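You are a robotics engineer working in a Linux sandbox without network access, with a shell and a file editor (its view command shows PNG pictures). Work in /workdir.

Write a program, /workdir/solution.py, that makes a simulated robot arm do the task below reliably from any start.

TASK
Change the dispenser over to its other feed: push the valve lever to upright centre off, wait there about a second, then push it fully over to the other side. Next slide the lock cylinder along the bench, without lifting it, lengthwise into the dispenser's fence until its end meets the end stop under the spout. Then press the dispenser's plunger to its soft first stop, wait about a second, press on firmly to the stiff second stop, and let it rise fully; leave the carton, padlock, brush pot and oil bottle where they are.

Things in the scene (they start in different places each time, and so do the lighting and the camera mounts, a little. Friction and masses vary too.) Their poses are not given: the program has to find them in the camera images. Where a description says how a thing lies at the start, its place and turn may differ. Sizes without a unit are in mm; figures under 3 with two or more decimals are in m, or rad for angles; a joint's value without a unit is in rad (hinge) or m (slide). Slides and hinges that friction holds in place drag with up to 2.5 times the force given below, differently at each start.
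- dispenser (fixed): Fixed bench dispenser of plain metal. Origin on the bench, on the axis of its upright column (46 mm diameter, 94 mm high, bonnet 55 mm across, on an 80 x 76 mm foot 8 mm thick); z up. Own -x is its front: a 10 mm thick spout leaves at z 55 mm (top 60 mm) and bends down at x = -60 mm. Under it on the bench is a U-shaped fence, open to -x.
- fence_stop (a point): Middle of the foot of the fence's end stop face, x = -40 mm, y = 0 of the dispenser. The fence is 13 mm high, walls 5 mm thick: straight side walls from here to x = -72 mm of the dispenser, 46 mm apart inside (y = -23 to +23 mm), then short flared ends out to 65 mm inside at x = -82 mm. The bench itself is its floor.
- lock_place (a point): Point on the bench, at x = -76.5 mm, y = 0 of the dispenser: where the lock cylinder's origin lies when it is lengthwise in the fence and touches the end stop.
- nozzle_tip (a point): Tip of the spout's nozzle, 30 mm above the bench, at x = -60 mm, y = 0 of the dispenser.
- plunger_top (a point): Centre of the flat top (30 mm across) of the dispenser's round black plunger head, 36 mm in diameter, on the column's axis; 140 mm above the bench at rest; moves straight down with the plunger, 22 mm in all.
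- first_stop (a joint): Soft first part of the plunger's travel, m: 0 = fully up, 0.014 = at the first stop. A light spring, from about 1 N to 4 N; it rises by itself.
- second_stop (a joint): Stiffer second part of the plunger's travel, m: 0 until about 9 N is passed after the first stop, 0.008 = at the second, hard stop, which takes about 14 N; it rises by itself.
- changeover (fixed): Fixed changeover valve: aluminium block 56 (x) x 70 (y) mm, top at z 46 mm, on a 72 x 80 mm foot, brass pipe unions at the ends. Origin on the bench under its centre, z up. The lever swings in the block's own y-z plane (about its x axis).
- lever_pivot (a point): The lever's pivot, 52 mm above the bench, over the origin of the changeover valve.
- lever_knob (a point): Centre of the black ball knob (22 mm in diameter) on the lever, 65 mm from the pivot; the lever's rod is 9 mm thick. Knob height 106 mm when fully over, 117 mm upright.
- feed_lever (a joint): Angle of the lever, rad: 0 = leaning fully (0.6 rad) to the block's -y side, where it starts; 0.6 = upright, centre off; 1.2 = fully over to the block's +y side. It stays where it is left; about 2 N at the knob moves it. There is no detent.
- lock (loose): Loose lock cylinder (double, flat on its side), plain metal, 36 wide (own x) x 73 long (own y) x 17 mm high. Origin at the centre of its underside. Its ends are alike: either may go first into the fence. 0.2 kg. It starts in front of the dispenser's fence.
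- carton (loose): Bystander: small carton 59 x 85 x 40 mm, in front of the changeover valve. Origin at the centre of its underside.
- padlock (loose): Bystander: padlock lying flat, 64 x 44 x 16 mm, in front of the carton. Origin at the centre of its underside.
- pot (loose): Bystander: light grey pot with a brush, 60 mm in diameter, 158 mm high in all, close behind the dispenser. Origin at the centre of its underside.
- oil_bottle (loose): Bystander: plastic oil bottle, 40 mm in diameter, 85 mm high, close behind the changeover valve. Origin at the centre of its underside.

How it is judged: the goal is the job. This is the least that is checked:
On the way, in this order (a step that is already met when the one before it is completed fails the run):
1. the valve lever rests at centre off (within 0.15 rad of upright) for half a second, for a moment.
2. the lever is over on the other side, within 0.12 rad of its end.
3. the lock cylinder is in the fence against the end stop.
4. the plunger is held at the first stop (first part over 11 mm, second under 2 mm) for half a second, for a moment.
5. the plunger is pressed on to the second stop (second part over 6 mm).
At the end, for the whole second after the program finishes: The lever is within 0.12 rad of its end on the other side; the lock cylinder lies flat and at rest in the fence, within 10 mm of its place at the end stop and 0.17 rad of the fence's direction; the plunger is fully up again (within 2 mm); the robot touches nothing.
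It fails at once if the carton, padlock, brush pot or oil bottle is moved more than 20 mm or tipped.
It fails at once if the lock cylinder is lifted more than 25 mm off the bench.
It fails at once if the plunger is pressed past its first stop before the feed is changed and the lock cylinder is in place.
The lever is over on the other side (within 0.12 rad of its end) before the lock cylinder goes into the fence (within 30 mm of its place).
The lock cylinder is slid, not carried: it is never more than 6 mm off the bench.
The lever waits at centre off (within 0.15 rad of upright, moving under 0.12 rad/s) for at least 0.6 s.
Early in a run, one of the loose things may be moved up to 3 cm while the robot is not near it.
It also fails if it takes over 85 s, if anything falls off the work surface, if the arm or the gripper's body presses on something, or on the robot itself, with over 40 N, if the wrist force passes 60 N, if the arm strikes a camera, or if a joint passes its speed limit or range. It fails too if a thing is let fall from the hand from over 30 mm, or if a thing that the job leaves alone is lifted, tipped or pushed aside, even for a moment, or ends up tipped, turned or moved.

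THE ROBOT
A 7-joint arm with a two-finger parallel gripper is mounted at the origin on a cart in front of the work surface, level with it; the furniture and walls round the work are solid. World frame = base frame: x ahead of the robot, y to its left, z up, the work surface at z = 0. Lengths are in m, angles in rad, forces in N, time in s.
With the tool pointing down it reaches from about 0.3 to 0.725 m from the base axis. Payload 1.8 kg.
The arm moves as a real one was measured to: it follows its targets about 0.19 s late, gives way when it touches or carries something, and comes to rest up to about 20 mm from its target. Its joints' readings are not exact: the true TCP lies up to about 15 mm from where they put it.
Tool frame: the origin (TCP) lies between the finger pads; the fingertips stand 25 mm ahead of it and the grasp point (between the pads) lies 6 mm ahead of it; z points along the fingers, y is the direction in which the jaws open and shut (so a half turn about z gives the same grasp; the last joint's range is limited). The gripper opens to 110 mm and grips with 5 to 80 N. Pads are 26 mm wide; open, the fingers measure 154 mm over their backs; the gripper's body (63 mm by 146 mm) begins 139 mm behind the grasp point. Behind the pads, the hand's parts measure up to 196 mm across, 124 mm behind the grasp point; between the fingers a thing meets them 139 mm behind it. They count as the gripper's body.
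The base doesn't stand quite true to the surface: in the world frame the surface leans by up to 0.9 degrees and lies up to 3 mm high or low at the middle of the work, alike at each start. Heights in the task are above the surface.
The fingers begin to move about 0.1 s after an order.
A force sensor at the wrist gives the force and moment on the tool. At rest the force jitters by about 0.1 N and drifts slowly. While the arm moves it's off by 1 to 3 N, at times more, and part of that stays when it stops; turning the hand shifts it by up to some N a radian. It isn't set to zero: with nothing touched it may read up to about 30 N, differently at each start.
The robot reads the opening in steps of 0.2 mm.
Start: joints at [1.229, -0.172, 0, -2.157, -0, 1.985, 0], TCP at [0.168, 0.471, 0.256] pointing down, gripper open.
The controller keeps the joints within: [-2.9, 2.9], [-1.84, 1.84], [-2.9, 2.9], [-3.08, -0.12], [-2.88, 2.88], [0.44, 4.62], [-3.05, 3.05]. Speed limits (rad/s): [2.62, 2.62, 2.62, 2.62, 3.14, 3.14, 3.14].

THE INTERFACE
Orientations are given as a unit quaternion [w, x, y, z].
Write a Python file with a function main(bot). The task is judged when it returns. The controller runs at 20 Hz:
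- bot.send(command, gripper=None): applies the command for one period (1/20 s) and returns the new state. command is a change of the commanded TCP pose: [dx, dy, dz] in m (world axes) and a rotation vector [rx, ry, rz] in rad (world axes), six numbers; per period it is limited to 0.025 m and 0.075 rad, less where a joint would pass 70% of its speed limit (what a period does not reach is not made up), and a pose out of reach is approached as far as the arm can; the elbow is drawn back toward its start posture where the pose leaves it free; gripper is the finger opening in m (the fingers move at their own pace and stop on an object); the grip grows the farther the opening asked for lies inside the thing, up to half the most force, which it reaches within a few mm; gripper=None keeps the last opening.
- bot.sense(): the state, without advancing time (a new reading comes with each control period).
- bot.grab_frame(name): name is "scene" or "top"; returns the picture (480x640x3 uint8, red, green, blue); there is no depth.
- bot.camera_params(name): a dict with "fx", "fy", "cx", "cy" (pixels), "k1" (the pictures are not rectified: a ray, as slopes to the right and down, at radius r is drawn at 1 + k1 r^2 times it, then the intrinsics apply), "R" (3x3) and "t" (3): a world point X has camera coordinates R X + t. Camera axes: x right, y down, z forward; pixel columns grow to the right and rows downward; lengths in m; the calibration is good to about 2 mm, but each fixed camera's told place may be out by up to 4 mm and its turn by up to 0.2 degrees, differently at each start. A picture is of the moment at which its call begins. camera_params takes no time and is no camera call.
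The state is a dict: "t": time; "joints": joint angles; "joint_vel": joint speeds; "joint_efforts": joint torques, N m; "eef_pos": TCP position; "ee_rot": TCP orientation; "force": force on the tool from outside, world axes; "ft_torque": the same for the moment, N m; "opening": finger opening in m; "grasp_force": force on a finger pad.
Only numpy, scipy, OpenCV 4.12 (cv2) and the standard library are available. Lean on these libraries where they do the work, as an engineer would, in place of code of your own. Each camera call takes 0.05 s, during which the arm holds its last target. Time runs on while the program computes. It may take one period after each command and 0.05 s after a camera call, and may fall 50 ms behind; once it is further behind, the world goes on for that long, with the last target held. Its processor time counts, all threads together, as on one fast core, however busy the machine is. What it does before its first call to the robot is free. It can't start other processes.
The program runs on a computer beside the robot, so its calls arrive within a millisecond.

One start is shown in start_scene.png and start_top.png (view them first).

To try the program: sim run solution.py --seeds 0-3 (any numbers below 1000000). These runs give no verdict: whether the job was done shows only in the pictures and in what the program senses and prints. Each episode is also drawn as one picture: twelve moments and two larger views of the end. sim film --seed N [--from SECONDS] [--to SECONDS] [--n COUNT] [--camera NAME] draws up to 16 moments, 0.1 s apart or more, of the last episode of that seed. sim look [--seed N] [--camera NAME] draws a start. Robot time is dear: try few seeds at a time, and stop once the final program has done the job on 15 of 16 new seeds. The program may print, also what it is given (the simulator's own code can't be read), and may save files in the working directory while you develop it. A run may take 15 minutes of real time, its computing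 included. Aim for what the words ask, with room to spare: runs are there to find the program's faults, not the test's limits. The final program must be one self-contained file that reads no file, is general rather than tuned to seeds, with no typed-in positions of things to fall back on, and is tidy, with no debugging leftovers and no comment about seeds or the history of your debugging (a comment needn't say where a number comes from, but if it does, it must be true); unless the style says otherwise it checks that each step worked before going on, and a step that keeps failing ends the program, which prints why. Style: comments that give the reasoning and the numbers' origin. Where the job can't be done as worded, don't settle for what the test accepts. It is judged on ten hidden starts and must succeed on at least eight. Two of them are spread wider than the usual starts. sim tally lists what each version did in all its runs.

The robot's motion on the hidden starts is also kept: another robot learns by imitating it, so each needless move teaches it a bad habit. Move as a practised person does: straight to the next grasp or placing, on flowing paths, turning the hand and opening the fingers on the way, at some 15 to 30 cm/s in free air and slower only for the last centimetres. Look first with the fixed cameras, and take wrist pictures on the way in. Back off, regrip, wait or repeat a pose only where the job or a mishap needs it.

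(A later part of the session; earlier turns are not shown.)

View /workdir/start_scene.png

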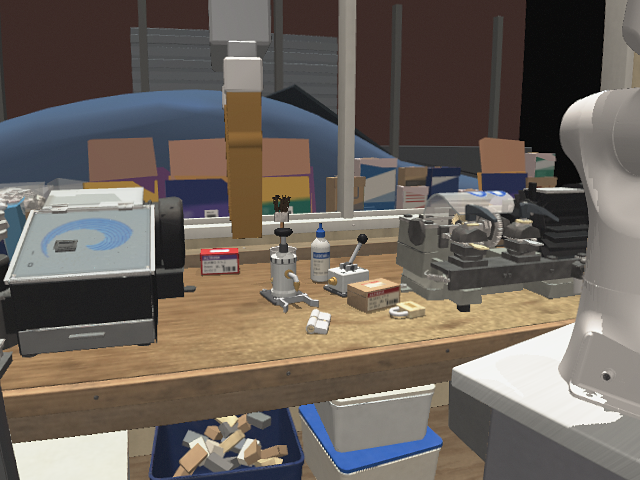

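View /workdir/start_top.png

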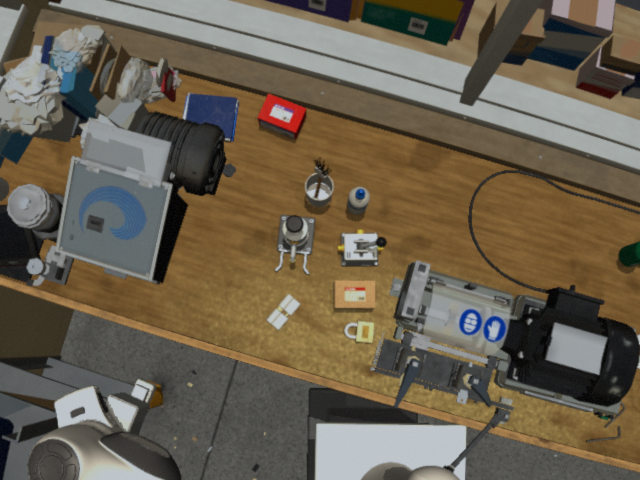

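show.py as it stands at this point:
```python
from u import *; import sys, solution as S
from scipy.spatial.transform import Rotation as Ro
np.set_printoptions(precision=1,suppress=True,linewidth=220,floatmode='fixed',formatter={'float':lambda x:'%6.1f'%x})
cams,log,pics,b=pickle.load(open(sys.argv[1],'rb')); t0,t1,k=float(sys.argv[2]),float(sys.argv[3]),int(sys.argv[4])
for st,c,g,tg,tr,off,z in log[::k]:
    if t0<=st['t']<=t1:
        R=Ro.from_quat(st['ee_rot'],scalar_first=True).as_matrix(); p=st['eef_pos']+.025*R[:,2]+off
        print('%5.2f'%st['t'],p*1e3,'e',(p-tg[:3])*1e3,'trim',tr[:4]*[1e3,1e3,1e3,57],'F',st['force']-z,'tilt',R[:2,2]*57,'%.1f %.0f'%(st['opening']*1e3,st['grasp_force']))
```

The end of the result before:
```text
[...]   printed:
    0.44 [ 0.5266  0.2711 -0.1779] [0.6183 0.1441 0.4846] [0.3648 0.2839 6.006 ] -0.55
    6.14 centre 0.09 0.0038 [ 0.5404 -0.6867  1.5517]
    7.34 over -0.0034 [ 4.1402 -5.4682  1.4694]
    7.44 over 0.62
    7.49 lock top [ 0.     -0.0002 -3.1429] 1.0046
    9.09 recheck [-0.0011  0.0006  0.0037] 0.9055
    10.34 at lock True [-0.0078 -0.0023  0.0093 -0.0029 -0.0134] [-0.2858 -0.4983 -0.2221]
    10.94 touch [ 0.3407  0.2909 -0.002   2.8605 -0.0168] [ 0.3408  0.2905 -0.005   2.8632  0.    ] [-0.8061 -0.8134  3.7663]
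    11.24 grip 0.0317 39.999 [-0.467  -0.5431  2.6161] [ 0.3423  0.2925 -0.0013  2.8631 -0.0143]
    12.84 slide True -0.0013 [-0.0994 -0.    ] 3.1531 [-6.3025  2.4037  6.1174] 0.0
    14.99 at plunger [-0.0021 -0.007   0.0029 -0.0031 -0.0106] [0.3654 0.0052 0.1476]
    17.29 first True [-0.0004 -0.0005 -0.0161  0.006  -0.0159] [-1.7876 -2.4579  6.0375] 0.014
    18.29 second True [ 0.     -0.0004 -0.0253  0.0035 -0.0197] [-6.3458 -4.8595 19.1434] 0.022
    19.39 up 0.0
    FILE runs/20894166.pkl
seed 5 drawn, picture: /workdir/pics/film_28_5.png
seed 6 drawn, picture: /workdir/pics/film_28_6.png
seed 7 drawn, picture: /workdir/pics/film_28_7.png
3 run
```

```bash
cd /workdir; python3 show.py runs/20889350.pkl 2.3 5.2 2; echo;  python3 show.py runs/20889350.pkl 8 16 2
```

```text
 2.36 [ 517.5  293.2  155.2] e [  -2.9   -2.1   27.4] trim [   3.9    0.5    1.6    0.9] F [  -0.4   -0.4    0.4] tilt [  -1.6   -8.4] 7.9 0
 2.51 [ 521.4  291.5  135.1] e [   1.3   -2.1   19.2] trim [   4.1    1.6    0.6    1.0] F [   0.1   -0.7    0.1] tilt [  -1.8   -9.0] 7.9 0
 2.66 [ 521.8  292.9  119.0] e [   2.0    1.1   15.0] trim [   3.9    2.2   -0.5    1.0] F [   0.1    0.4    0.1] tilt [  -1.8   -9.2] 7.9 0
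 2.76 [ 521.2  293.1  111.0] e [   1.5    2.4   13.9] trim [   3.6    2.3   -1.1    1.0] F [  -0.2    0.1   -0.2] tilt [  -1.9   -9.2] 7.9 0
 2.91 [ 520.7  291.7  100.1] e [   0.5   -2.2    1.1] trim [   3.3    2.1   -1.6    0.9] F [  -0.8    0.2   -0.6] tilt [  -1.9   -9.1] 7.9 0
 3.01 [ 520.0  290.8   95.9] e [  -1.4   -9.9   -2.4] trim [   3.2    2.1   -1.9    0.9] F [  -0.5   -0.5   -0.7] tilt [  -2.1   -9.1] 7.9 0
 3.11 [ 519.0  293.0   95.1] e [  -3.7  -14.6   -3.3] trim [   3.2    2.1   -1.5    0.8] F [  -0.2   -0.6   -0.2] tilt [  -2.1   -9.0] 7.9 0
 3.21 [ 518.4  298.5   96.0] e [  -5.6  -16.0   -4.3] trim [   3.5    2.1   -0.9    0.7] F [   0.1   -1.2    0.1] tilt [  -2.0   -8.7] 7.9 2
 3.31 [ 519.1  301.0   97.6] e [  -6.0  -19.7   -4.1] trim [   3.9    2.0   -0.5    0.5] F [  -1.8   -5.1    1.0] tilt [  -1.9   -8.8] 7.9 3
 3.41 [ 519.5  303.5   99.3] e [  -6.6  -22.9   -2.8] trim [   4.4    1.9   -0.2    0.4] F [  -2.8   -5.3    2.2] tilt [  -2.0   -8.8] 7.9 3
 3.51 [ 520.2  307.1  101.7] e [  -6.8  -24.4   -1.2] trim [   4.9    1.8    0.0    0.2] F [  -2.4   -6.1    3.0] tilt [  -2.1   -8.8] 7.9 3
 3.66 [ 521.5  314.5  105.7] e [  -6.7  -23.6    1.9] trim [   5.4    1.8   -0.0    0.1] F [  -3.4   -5.9    4.6] tilt [  -2.2   -8.9] 7.9 3
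 3.86 [ 523.9  324.9  108.9] e [  -5.3  -19.1    3.2] trim [   5.8    1.7   -0.7    0.0] F [  -2.5   -4.3    3.2] tilt [  -2.0   -8.7] 7.9 3
 4.06 [ 527.3  333.6  107.7] e [  -2.3  -12.5    1.0] trim [   6.1    1.6   -1.5   -0.1] F [  -2.2   -3.5    3.0] tilt [  -1.7   -8.6] 7.9 2
 4.16 [ 528.6  336.2  106.7] e [  -1.0   -9.9   -0.0] trim [   6.1    1.6   -1.7   -0.1] F [  -1.8   -3.2    2.3] tilt [  -1.7   -8.6] 7.9 2
 4.26 [ 529.5  337.8  105.9] e [   0.8   -3.4   -0.8] trim [   6.1    1.6   -1.7   -0.1] F [  -2.0   -3.3    2.2] tilt [  -1.7   -8.5] 7.9 2
 4.36 [ 529.9  337.9  105.4] e [   1.2   -3.3   -1.3] trim [   6.1    1.6   -1.7   -0.1] F [  -1.3   -1.5    1.4] tilt [  -1.7   -8.5] 7.9 1
 4.51 [ 530.0  337.8  105.0] e [   1.2   -3.4   -1.7] trim [   6.1    1.6   -1.7   -0.1] F [  -0.7   -1.2    0.2] tilt [  -1.8   -8.4] 7.9 0
 4.61 [ 529.9  337.8  104.9] e [   1.2   -3.4   -1.9] trim [   6.1    1.6   -1.7   -0.1] F [  -0.2   -1.4    0.2] tilt [  -1.9   -8.3] 7.9 0
 4.71 [ 530.0  337.9  104.7] e [   1.2   -3.4   -2.0] trim [   6.1    1.6   -1.7   -0.1] F [  -0.6   -1.4    0.1] tilt [  -1.9   -8.3] 7.9 0
 4.81 [ 530.0  338.0  104.6] e [   1.2   -3.2   -2.1] trim [   6.1    1.6   -1.7   -0.1] F [  -0.7   -2.8    0.8] tilt [  -2.0   -8.2] 7.9 1
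 4.91 [ 530.0  338.0  104.5] e [   1.3   -3.2   -2.2] trim [   6.1    1.6   -1.7   -0.1] F [   0.4   -0.5    0.1] tilt [  -2.0   -8.2] 7.9 0
 5.01 [ 530.0  338.3  104.5] e [   1.2   -2.9   -2.3] trim [   6.1    1.6   -1.7   -0.1] F [  -0.2   -1.7    0.9] tilt [  -2.0   -8.2] 7.9 1
 5.11 [ 530.1  338.3  104.4] e [   1.3   -3.0   -2.3] trim [   6.1    1.6   -1.7   -0.1] F [   0.1   -0.5   -0.1] tilt [  -2.0   -8.2] 7.9 0

 8.06 [ 423.5  252.6  113.5] e [  16.8   16.2   49.6] trim [  -5.2    2.0    4.6    0.6] F [  -0.1   -0.6   -0.3] tilt [  -1.0   -1.9] 62.0 0
 8.21 [ 408.1  240.2   77.7] e [   2.3    4.8   40.3] trim [  -5.4    1.7    4.6    0.4] F [  -0.1   -0.5   -1.0] tilt [  -0.6   -1.4] 62.0 0
 8.31 [ 400.1  234.6   57.9] e [  -5.7   -0.7   30.7] trim [  -5.1    1.6    4.3    0.0] F [  -0.4   -0.9   -0.5] tilt [  -0.7   -1.2] 62.0 0
 8.46 [ 396.5  232.3   36.5] e [  -9.2   -3.0   17.3] trim [  -3.7    1.9    3.0   -0.3] F [  -0.5    0.1   -0.4] tilt [  -0.6   -1.0] 62.0 0
 8.61 [ 398.0  232.4   24.4] e [  -7.8   -3.0   12.7] trim [  -1.9    2.5    1.5   -0.5] F [   0.4    0.5   -0.4] tilt [  -0.5   -0.9] 62.0 0
 8.71 [ 398.9  232.0   18.6] e [  -6.9   -3.4   11.9] trim [  -0.4    3.1    0.4   -0.7] F [   0.5    0.4    1.1] tilt [  -0.4   -0.9] 62.0 0
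 8.86 [ 400.2  231.9   10.9] e [  -5.5   -3.5    7.7] trim [   0.9    3.8   -0.5   -0.8] F [  -0.2   -0.1    0.0] tilt [  -0.3   -0.8] 62.0 0
 8.96 [ 400.6  231.8    6.6] e [  -5.2   -3.5    4.8] trim [   2.0    4.5   -0.5   -0.9] F [  -0.1   -0.0   -0.2] tilt [  -0.3   -0.8] 62.0 0
 9.06 [ 401.2  232.3    3.6] e [  -4.6   -3.1    3.3] trim [   3.0    5.2   -0.5   -0.9] F [  -0.1   -0.3   -0.0] tilt [  -0.3   -0.9] 62.0 0
 9.16 [ 402.3  233.1    1.9] e [  -3.5   -2.2    3.2] trim [   3.9    5.8   -0.5   -1.0] F [  -0.0   -0.2   -0.1] tilt [  -0.3   -0.9] 62.0 0
 9.26 [ 403.5  234.1    0.8] e [  -2.3   -1.3    3.6] trim [   4.5    6.2   -0.5   -1.0] F [  -0.1   -0.2   -0.3] tilt [  -0.3   -0.8] 62.0 0
 9.36 [ 404.6  234.8   -0.2] e [  -1.2   -0.6    4.1] trim [   4.9    6.4   -0.5   -1.0] F [   0.2   -0.4   -0.3] tilt [  -0.3   -0.8] 62.0 0
 9.46 [ 405.2  235.1   -1.4] e [  -0.6   -0.2    4.4] trim [   5.1    6.5   -0.5   -1.0] F [  -1.2   -0.7    2.6] tilt [  -0.3   -0.8] 62.0 2
 9.56 [ 405.5  235.3   -1.5] e [  -0.3   -0.0   -0.1] trim [   5.2    6.5   -0.5   -1.0] F [  -2.0   -1.5    4.0] tilt [  -0.3   -0.8] 62.0 2
 9.66 [ 407.0  235.6   -0.7] e [   1.2    0.2    0.7] trim [   5.2    6.5   -0.5   -1.0] F [   0.4   -0.1   -0.2] tilt [  -0.2   -0.8] 41.9 0
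 9.76 [ 407.5  235.8   -0.4] e [   1.7    0.5    1.0] trim [   4.9    6.5   -0.5   -0.9] F [  -0.2   -0.5    0.5] tilt [  -0.2   -0.7] 31.9 40
 9.86 [ 407.4  236.0   -0.4] e [   1.3    0.9    1.0] trim [   4.7    6.4   -1.2   -0.9] F [   0.1   -0.3    0.2] tilt [  -0.2   -0.7] 31.9 40
 9.96 [ 407.3  236.0   -0.4] e [   0.3    1.5    1.0] trim [   4.4    6.3   -2.0   -0.9] F [  -0.5    0.3    0.3] tilt [  -0.2   -0.7] 31.9 40
10.06 [ 407.3  236.1   -0.4] e [  -1.2    2.7    1.0] trim [   4.2    6.1   -2.8   -0.9] F [  -0.4    0.2    0.8] tilt [  -0.2   -0.7] 31.9 40
10.16 [ 407.5  236.0   -0.4] e [  -2.4    4.2    0.9] trim [   4.1    5.8   -3.4   -1.0] F [   0.3    0.1    1.4] tilt [  -0.2   -0.7] 31.9 40
10.26 [ 408.1  235.7   -0.4] e [  -3.4    5.4    0.9] trim [   4.1    5.5   -3.9   -1.1] F [   0.4    0.0    1.7] tilt [  -0.2   -0.6] 31.9 40
10.36 [ 408.9  235.3   -0.4] e [  -4.5    6.2    0.9] trim [   4.3    5.0   -4.4   -1.1] F [  -0.6    0.7    1.8] tilt [  -0.2   -0.6] 31.9 40
10.46 [ 410.1  234.5   -0.4] e [  -5.5    6.5    0.9] trim [   4.5    4.4   -4.8   -1.2] F [   0.3    0.3    2.0] tilt [  -0.2   -0.5] 31.9 40
10.56 [ 412.0  233.1   -0.4] e [  -6.3    6.1    1.0] trim [   4.7    3.7   -5.2   -1.2] F [   0.2   -0.5    2.6] tilt [  -0.1   -0.5] 31.9 40
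10.66 [ 414.5  231.6   -0.3] e [  -6.9    5.2    1.0] trim [   4.9    3.1   -5.4   -1.3] F [  -0.0   -0.6    2.9] tilt [  -0.1   -0.4] 31.9 40
10.76 [ 417.7  230.0   -0.3] e [  -7.7    4.1    1.1] trim [   5.1    2.5   -5.6   -1.3] F [  -0.8   -0.5    2.6] tilt [  -0.0   -0.4] 31.9 40
10.86 [ 421.4  228.7   -0.2] e [  -9.0    3.1    1.2] trim [   5.3    2.1   -5.9   -1.4] F [   0.0    0.0    3.4] tilt [   0.0   -0.3] 31.9 40
10.96 [ 425.9  227.8   -0.1] e [ -10.9    2.5    1.2] trim [   5.4    1.7   -5.8   -1.5] F [  -0.3   -0.0    3.8] tilt [   0.2   -0.3] 31.9 40
11.06 [ 431.5  227.3   -0.1] e [ -14.8    3.1    1.3] trim [   5.4    1.3   -5.8   -1.7] F [  -0.4    0.0    3.5] tilt [   0.3   -0.2] 31.9 40
11.16 [ 438.8  227.0    0.0] e [ -13.5    3.6    1.4] trim [   5.8    1.0   -5.7   -1.9] F [   0.6   -0.2    3.9] tilt [   0.6   -0.1] 31.9 40
11.26 [ 447.7  226.4    0.1] e [ -10.1    3.7    1.5] trim [   6.3    0.5   -5.6   -2.0] F [   0.1   -0.3    3.6] tilt [   0.9    0.0] 31.9 40
11.36 [ 456.3  225.3    0.2] e [  -6.9    3.2    1.6] trim [   6.6   -0.0   -5.5   -2.0] F [   0.3   -0.2    4.2] tilt [   1.1    0.1] 31.9 40
11.46 [ 463.5  223.7    0.3] e [  -5.2    2.3    1.7] trim [   6.3   -0.4   -5.3   -1.9] F [   0.0   -0.0    4.8] tilt [   1.2    0.1] 31.9 40
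11.56 [ 469.5  222.2    0.4] e [  -4.6    1.5    1.8] trim [   5.8   -0.6   -5.1   -1.7] F [   0.3   -0.3    4.6] tilt [   1.3    0.0] 31.9 40
11.66 [ 474.8  220.9    0.5] e [  -4.8    0.9    1.9] trim [   5.3   -0.7   -4.8   -1.4] F [   0.7   -0.7    3.9] tilt [   1.3   -0.0] 31.9 40
11.76 [ 479.7  219.7    0.6] e [  -5.3    0.4    1.9] trim [   4.8   -0.7   -4.7   -1.0] F [   0.6    0.3    4.0] tilt [   1.3   -0.1] 31.9 40
11.86 [ 484.5  218.5    0.7] e [  -6.0   -0.0    2.0] trim [   4.6   -0.6   -4.5   -0.8] F [   0.4   -0.5    4.1] tilt [   1.3   -0.2] 31.9 40
11.96 [ 489.4  217.5    0.7] e [  -6.6   -0.3    2.1] trim [   4.6   -0.6   -4.4   -0.8] F [   0.3   -0.8    3.2] tilt [   1.3   -0.2] 31.9 40
12.06 [ 490.6  217.1    0.7] e [ -10.8   -0.1    2.1] trim [   4.6   -0.6   -3.9   -0.8] F [  -4.1    0.5    6.4] tilt [   0.8   -0.3] 31.9 40
12.16 [ 490.7  216.9    0.8] e [ -16.1    0.5    2.1] trim [   4.6   -0.6   -3.4   -0.8] F [  -5.1    0.4    5.6] tilt [   0.3   -0.5] 31.9 40
12.26 [ 490.9  216.7    0.8] e [ -21.4    1.0    2.2] trim [   4.6   -0.6   -2.8   -0.8] F [  -6.7    0.5    5.7] tilt [  -0.2   -0.6] 31.9 40
12.36 [ 490.9  216.6    0.7] e [  -3.2   -1.5    2.1] trim [   4.6   -0.6   -2.8   -0.8] F [  -6.2   -0.1    7.1] tilt [  -0.7   -0.7] 31.9 40
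12.46 [ 491.7  216.2   -0.3] e [  -2.4   -1.9    1.1] trim [   4.6   -0.6   -2.8   -0.8] F [   1.3   -0.4    0.4] tilt [  -0.7   -0.6] 46.6 0
12.56 [ 492.4  215.5   -0.8] e [  -1.7   -2.6   -2.4] trim [   4.7   -0.4   -2.9   -0.7] F [   0.2   -0.4    3.6] tilt [  -0.6   -0.6] 49.6 2
12.66 [ 492.7  215.7   -0.6] e [  -1.4   -2.4  -11.2] trim [   5.1    0.1   -2.9   -0.5] F [   0.4   -0.9    2.2] tilt [  -0.6   -0.6] 49.9 1
12.76 [ 493.9  216.3    0.3] e [  -0.2   -1.7  -25.4] trim [   5.3    0.5   -2.4   -0.3] F [   0.9   -0.8   -0.3] tilt [  -0.5   -0.5] 50.1 0
12.86 [ 496.4  218.1    3.7] e [   2.3    0.0  -43.0] trim [   5.2    0.8   -1.9   -0.1] F [  -0.9   -0.5   -2.0] tilt [  -0.3   -0.4] 50.1 1
13.01 [ 499.7  222.1   19.9] e [   5.6    4.1  -62.7] trim [   4.9    0.7   -1.6    0.1] F [   0.9   -0.7   -1.7] tilt [  -0.2   -0.1] 50.1 0
13.11 [ 503.9  224.6   39.6] e [   9.8    6.5  -67.0] trim [   4.3    0.3   -1.4    0.1] F [   1.7   -0.2   -1.1] tilt [   0.1    0.1] 50.1 0
13.26 [ 506.0  225.3   81.1] e [  11.4    7.3  -59.3] trim [   3.3   -0.4   -1.1    0.2] F [   1.5   -0.4   -1.3] tilt [   0.3    0.3] 50.1 0
13.41 [ 504.4  224.6  123.2] e [   2.5    7.6  -37.2] trim [   1.9   -1.2   -0.7    0.3] F [   0.6   -0.7    1.2] tilt [   0.4    0.5] 13.5 0
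13.51 [ 504.3  224.1  145.4] e [ -11.2    8.8  -20.4] trim [   0.1   -2.3    0.6    0.3] F [   0.5    0.6    0.5] tilt [   0.6    0.7] 8.6 0
13.66 [ 510.9  220.7  165.3] e [ -37.0    9.6   -3.7] trim [  -0.4   -3.3    1.5    0.4] F [   0.3   -0.2    0.4] tilt [   0.9    0.8] 7.9 0
13.81 [ 530.9  213.6  174.2] e [ -44.1    6.0    5.5] trim [  -0.3   -3.8    1.2    0.4] F [   1.9   -0.6    1.1] tilt [   1.2    0.8] 7.9 0
13.91 [ 549.2  208.0  175.2] e [ -35.1    1.5   12.6] trim [   0.2   -3.8    0.5    0.5] F [   0.7   -0.9    0.8] tilt [   1.4    0.6] 7.9 0
14.06 [ 575.2  202.1  168.3] e [ -12.2   -3.9   14.3] trim [   1.7   -3.2   -0.3    0.5] F [   2.9   -0.8    0.5] tilt [   1.4    0.2] 7.9 0
14.21 [ 585.2  200.2  153.8] e [  -3.0   -5.7    5.7] trim [   2.9   -2.3   -1.3    0.6] F [   2.3   -0.4    0.1] tilt [   0.7   -0.3] 7.9 0
14.31 [ 586.5  200.5  146.2] e [  -1.9   -5.4    2.0] trim [   3.3   -1.1   -1.1    0.6] F [   1.4    0.4   -0.3] tilt [   0.2   -0.6] 7.9 0
14.46 [ 586.4  200.5  140.1] e [  -2.1   -5.4   -1.2] trim [   3.6   -0.0   -0.3    0.6] F [  -0.2    0.2   -0.3] tilt [  -0.2   -0.8] 7.9 0
14.56 [ 586.4  200.8  139.1] e [  -2.2   -5.0    1.1] trim [   4.0    1.0   -0.3    0.6] F [  -0.2   -0.5    0.6] tilt [  -0.3   -0.8] 7.9 0
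14.66 [ 586.3  201.5  138.7] e [  -2.3   -4.4    3.6] trim [   4.4    2.0   -0.3    0.6] F [  -0.3   -1.1    1.2] tilt [  -0.3   -0.8] 7.9 1
14.76 [ 586.1  202.1  138.1] e [  -2.5   -3.8    5.6] trim [   4.9    2.9   -0.3    0.6] F [  -0.0   -0.9    1.7] tilt [  -0.3   -0.8] 7.9 1
14.86 [ 586.1  202.8  136.7] e [  -2.5   -3.1    6.6] trim [   5.4    3.6   -0.3    0.6] F [  -0.2   -1.1    1.9] tilt [  -0.4   -0.8] 7.9 1
14.96 [ 586.2  203.4  134.7] e [  -2.4   -2.4    6.9] trim [   5.9    4.2   -0.3    0.5] F [  -0.7   -1.2    2.1] tilt [  -0.4   -0.8] 7.9 1
15.06 [ 586.3  203.9  132.6] e [  -2.2   -2.0    6.9] trim [   6.4    4.7   -0.3    0.5] F [  -0.6   -1.7    2.5] tilt [  -0.5   -0.8] 7.9 1
15.16 [ 586.4  204.1  130.6] e [  -2.1   -1.8    6.8] trim [   6.8    5.0   -0.3    0.5] F [  -0.4   -1.2    3.1] tilt [  -0.6   -0.8] 7.9 1
15.26 [ 586.5  204.2  128.9] e [  -2.1   -1.7    6.9] trim [   7.2    5.4   -0.3    0.4] F [  -0.6   -1.6    3.0] tilt [  -0.6   -0.8] 7.9 1
15.36 [ 586.6  204.3  127.5] e [  -2.0   -1.6    7.2] trim [   7.6    5.7   -0.3    0.4] F [  -1.1   -1.6    3.5] tilt [  -0.7   -0.8] 7.9 2
15.46 [ 586.7  204.5  126.4] e [  -1.8   -1.4    7.4] trim [   8.0    6.0   -0.3    0.3] F [  -1.5   -1.8    3.7] tilt [  -0.7   -0.8] 7.9 2
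15.56 [ 586.9  204.7  125.3] e [  -1.7   -1.2    7.7] trim [   8.4    6.3   -0.3    0.2] F [  -1.5   -1.8    4.0] tilt [  -0.7   -0.8] 7.9 2
15.66 [ 587.1  204.9  124.2] e [  -1.5   -1.0    7.9] trim [   8.7    6.5   -0.3    0.2] F [  -1.3   -1.7    4.3] tilt [  -0.7   -0.8] 7.9 2
15.76 [ 587.3  205.0  124.1] e [  -1.2   -0.9    8.3] trim [   9.0    6.7   -0.3    0.1] F [  -2.5   -2.0    5.3] tilt [  -0.7   -0.8] 7.9 3
15.86 [ 587.3  205.1  124.1] e [  -1.3   -0.8    8.6] trim [   9.3    6.9   -0.3    0.1] F [  -2.1   -2.2    5.7] tilt [  -0.7   -0.7] 7.9 3
15.96 [ 587.3  205.1  124.1] e [  -1.3   -0.8    8.8] trim [   9.3    6.9   -0.3    0.1] F [  -2.1   -2.5    5.6] tilt [  -0.7   -0.7] 7.9 3
```

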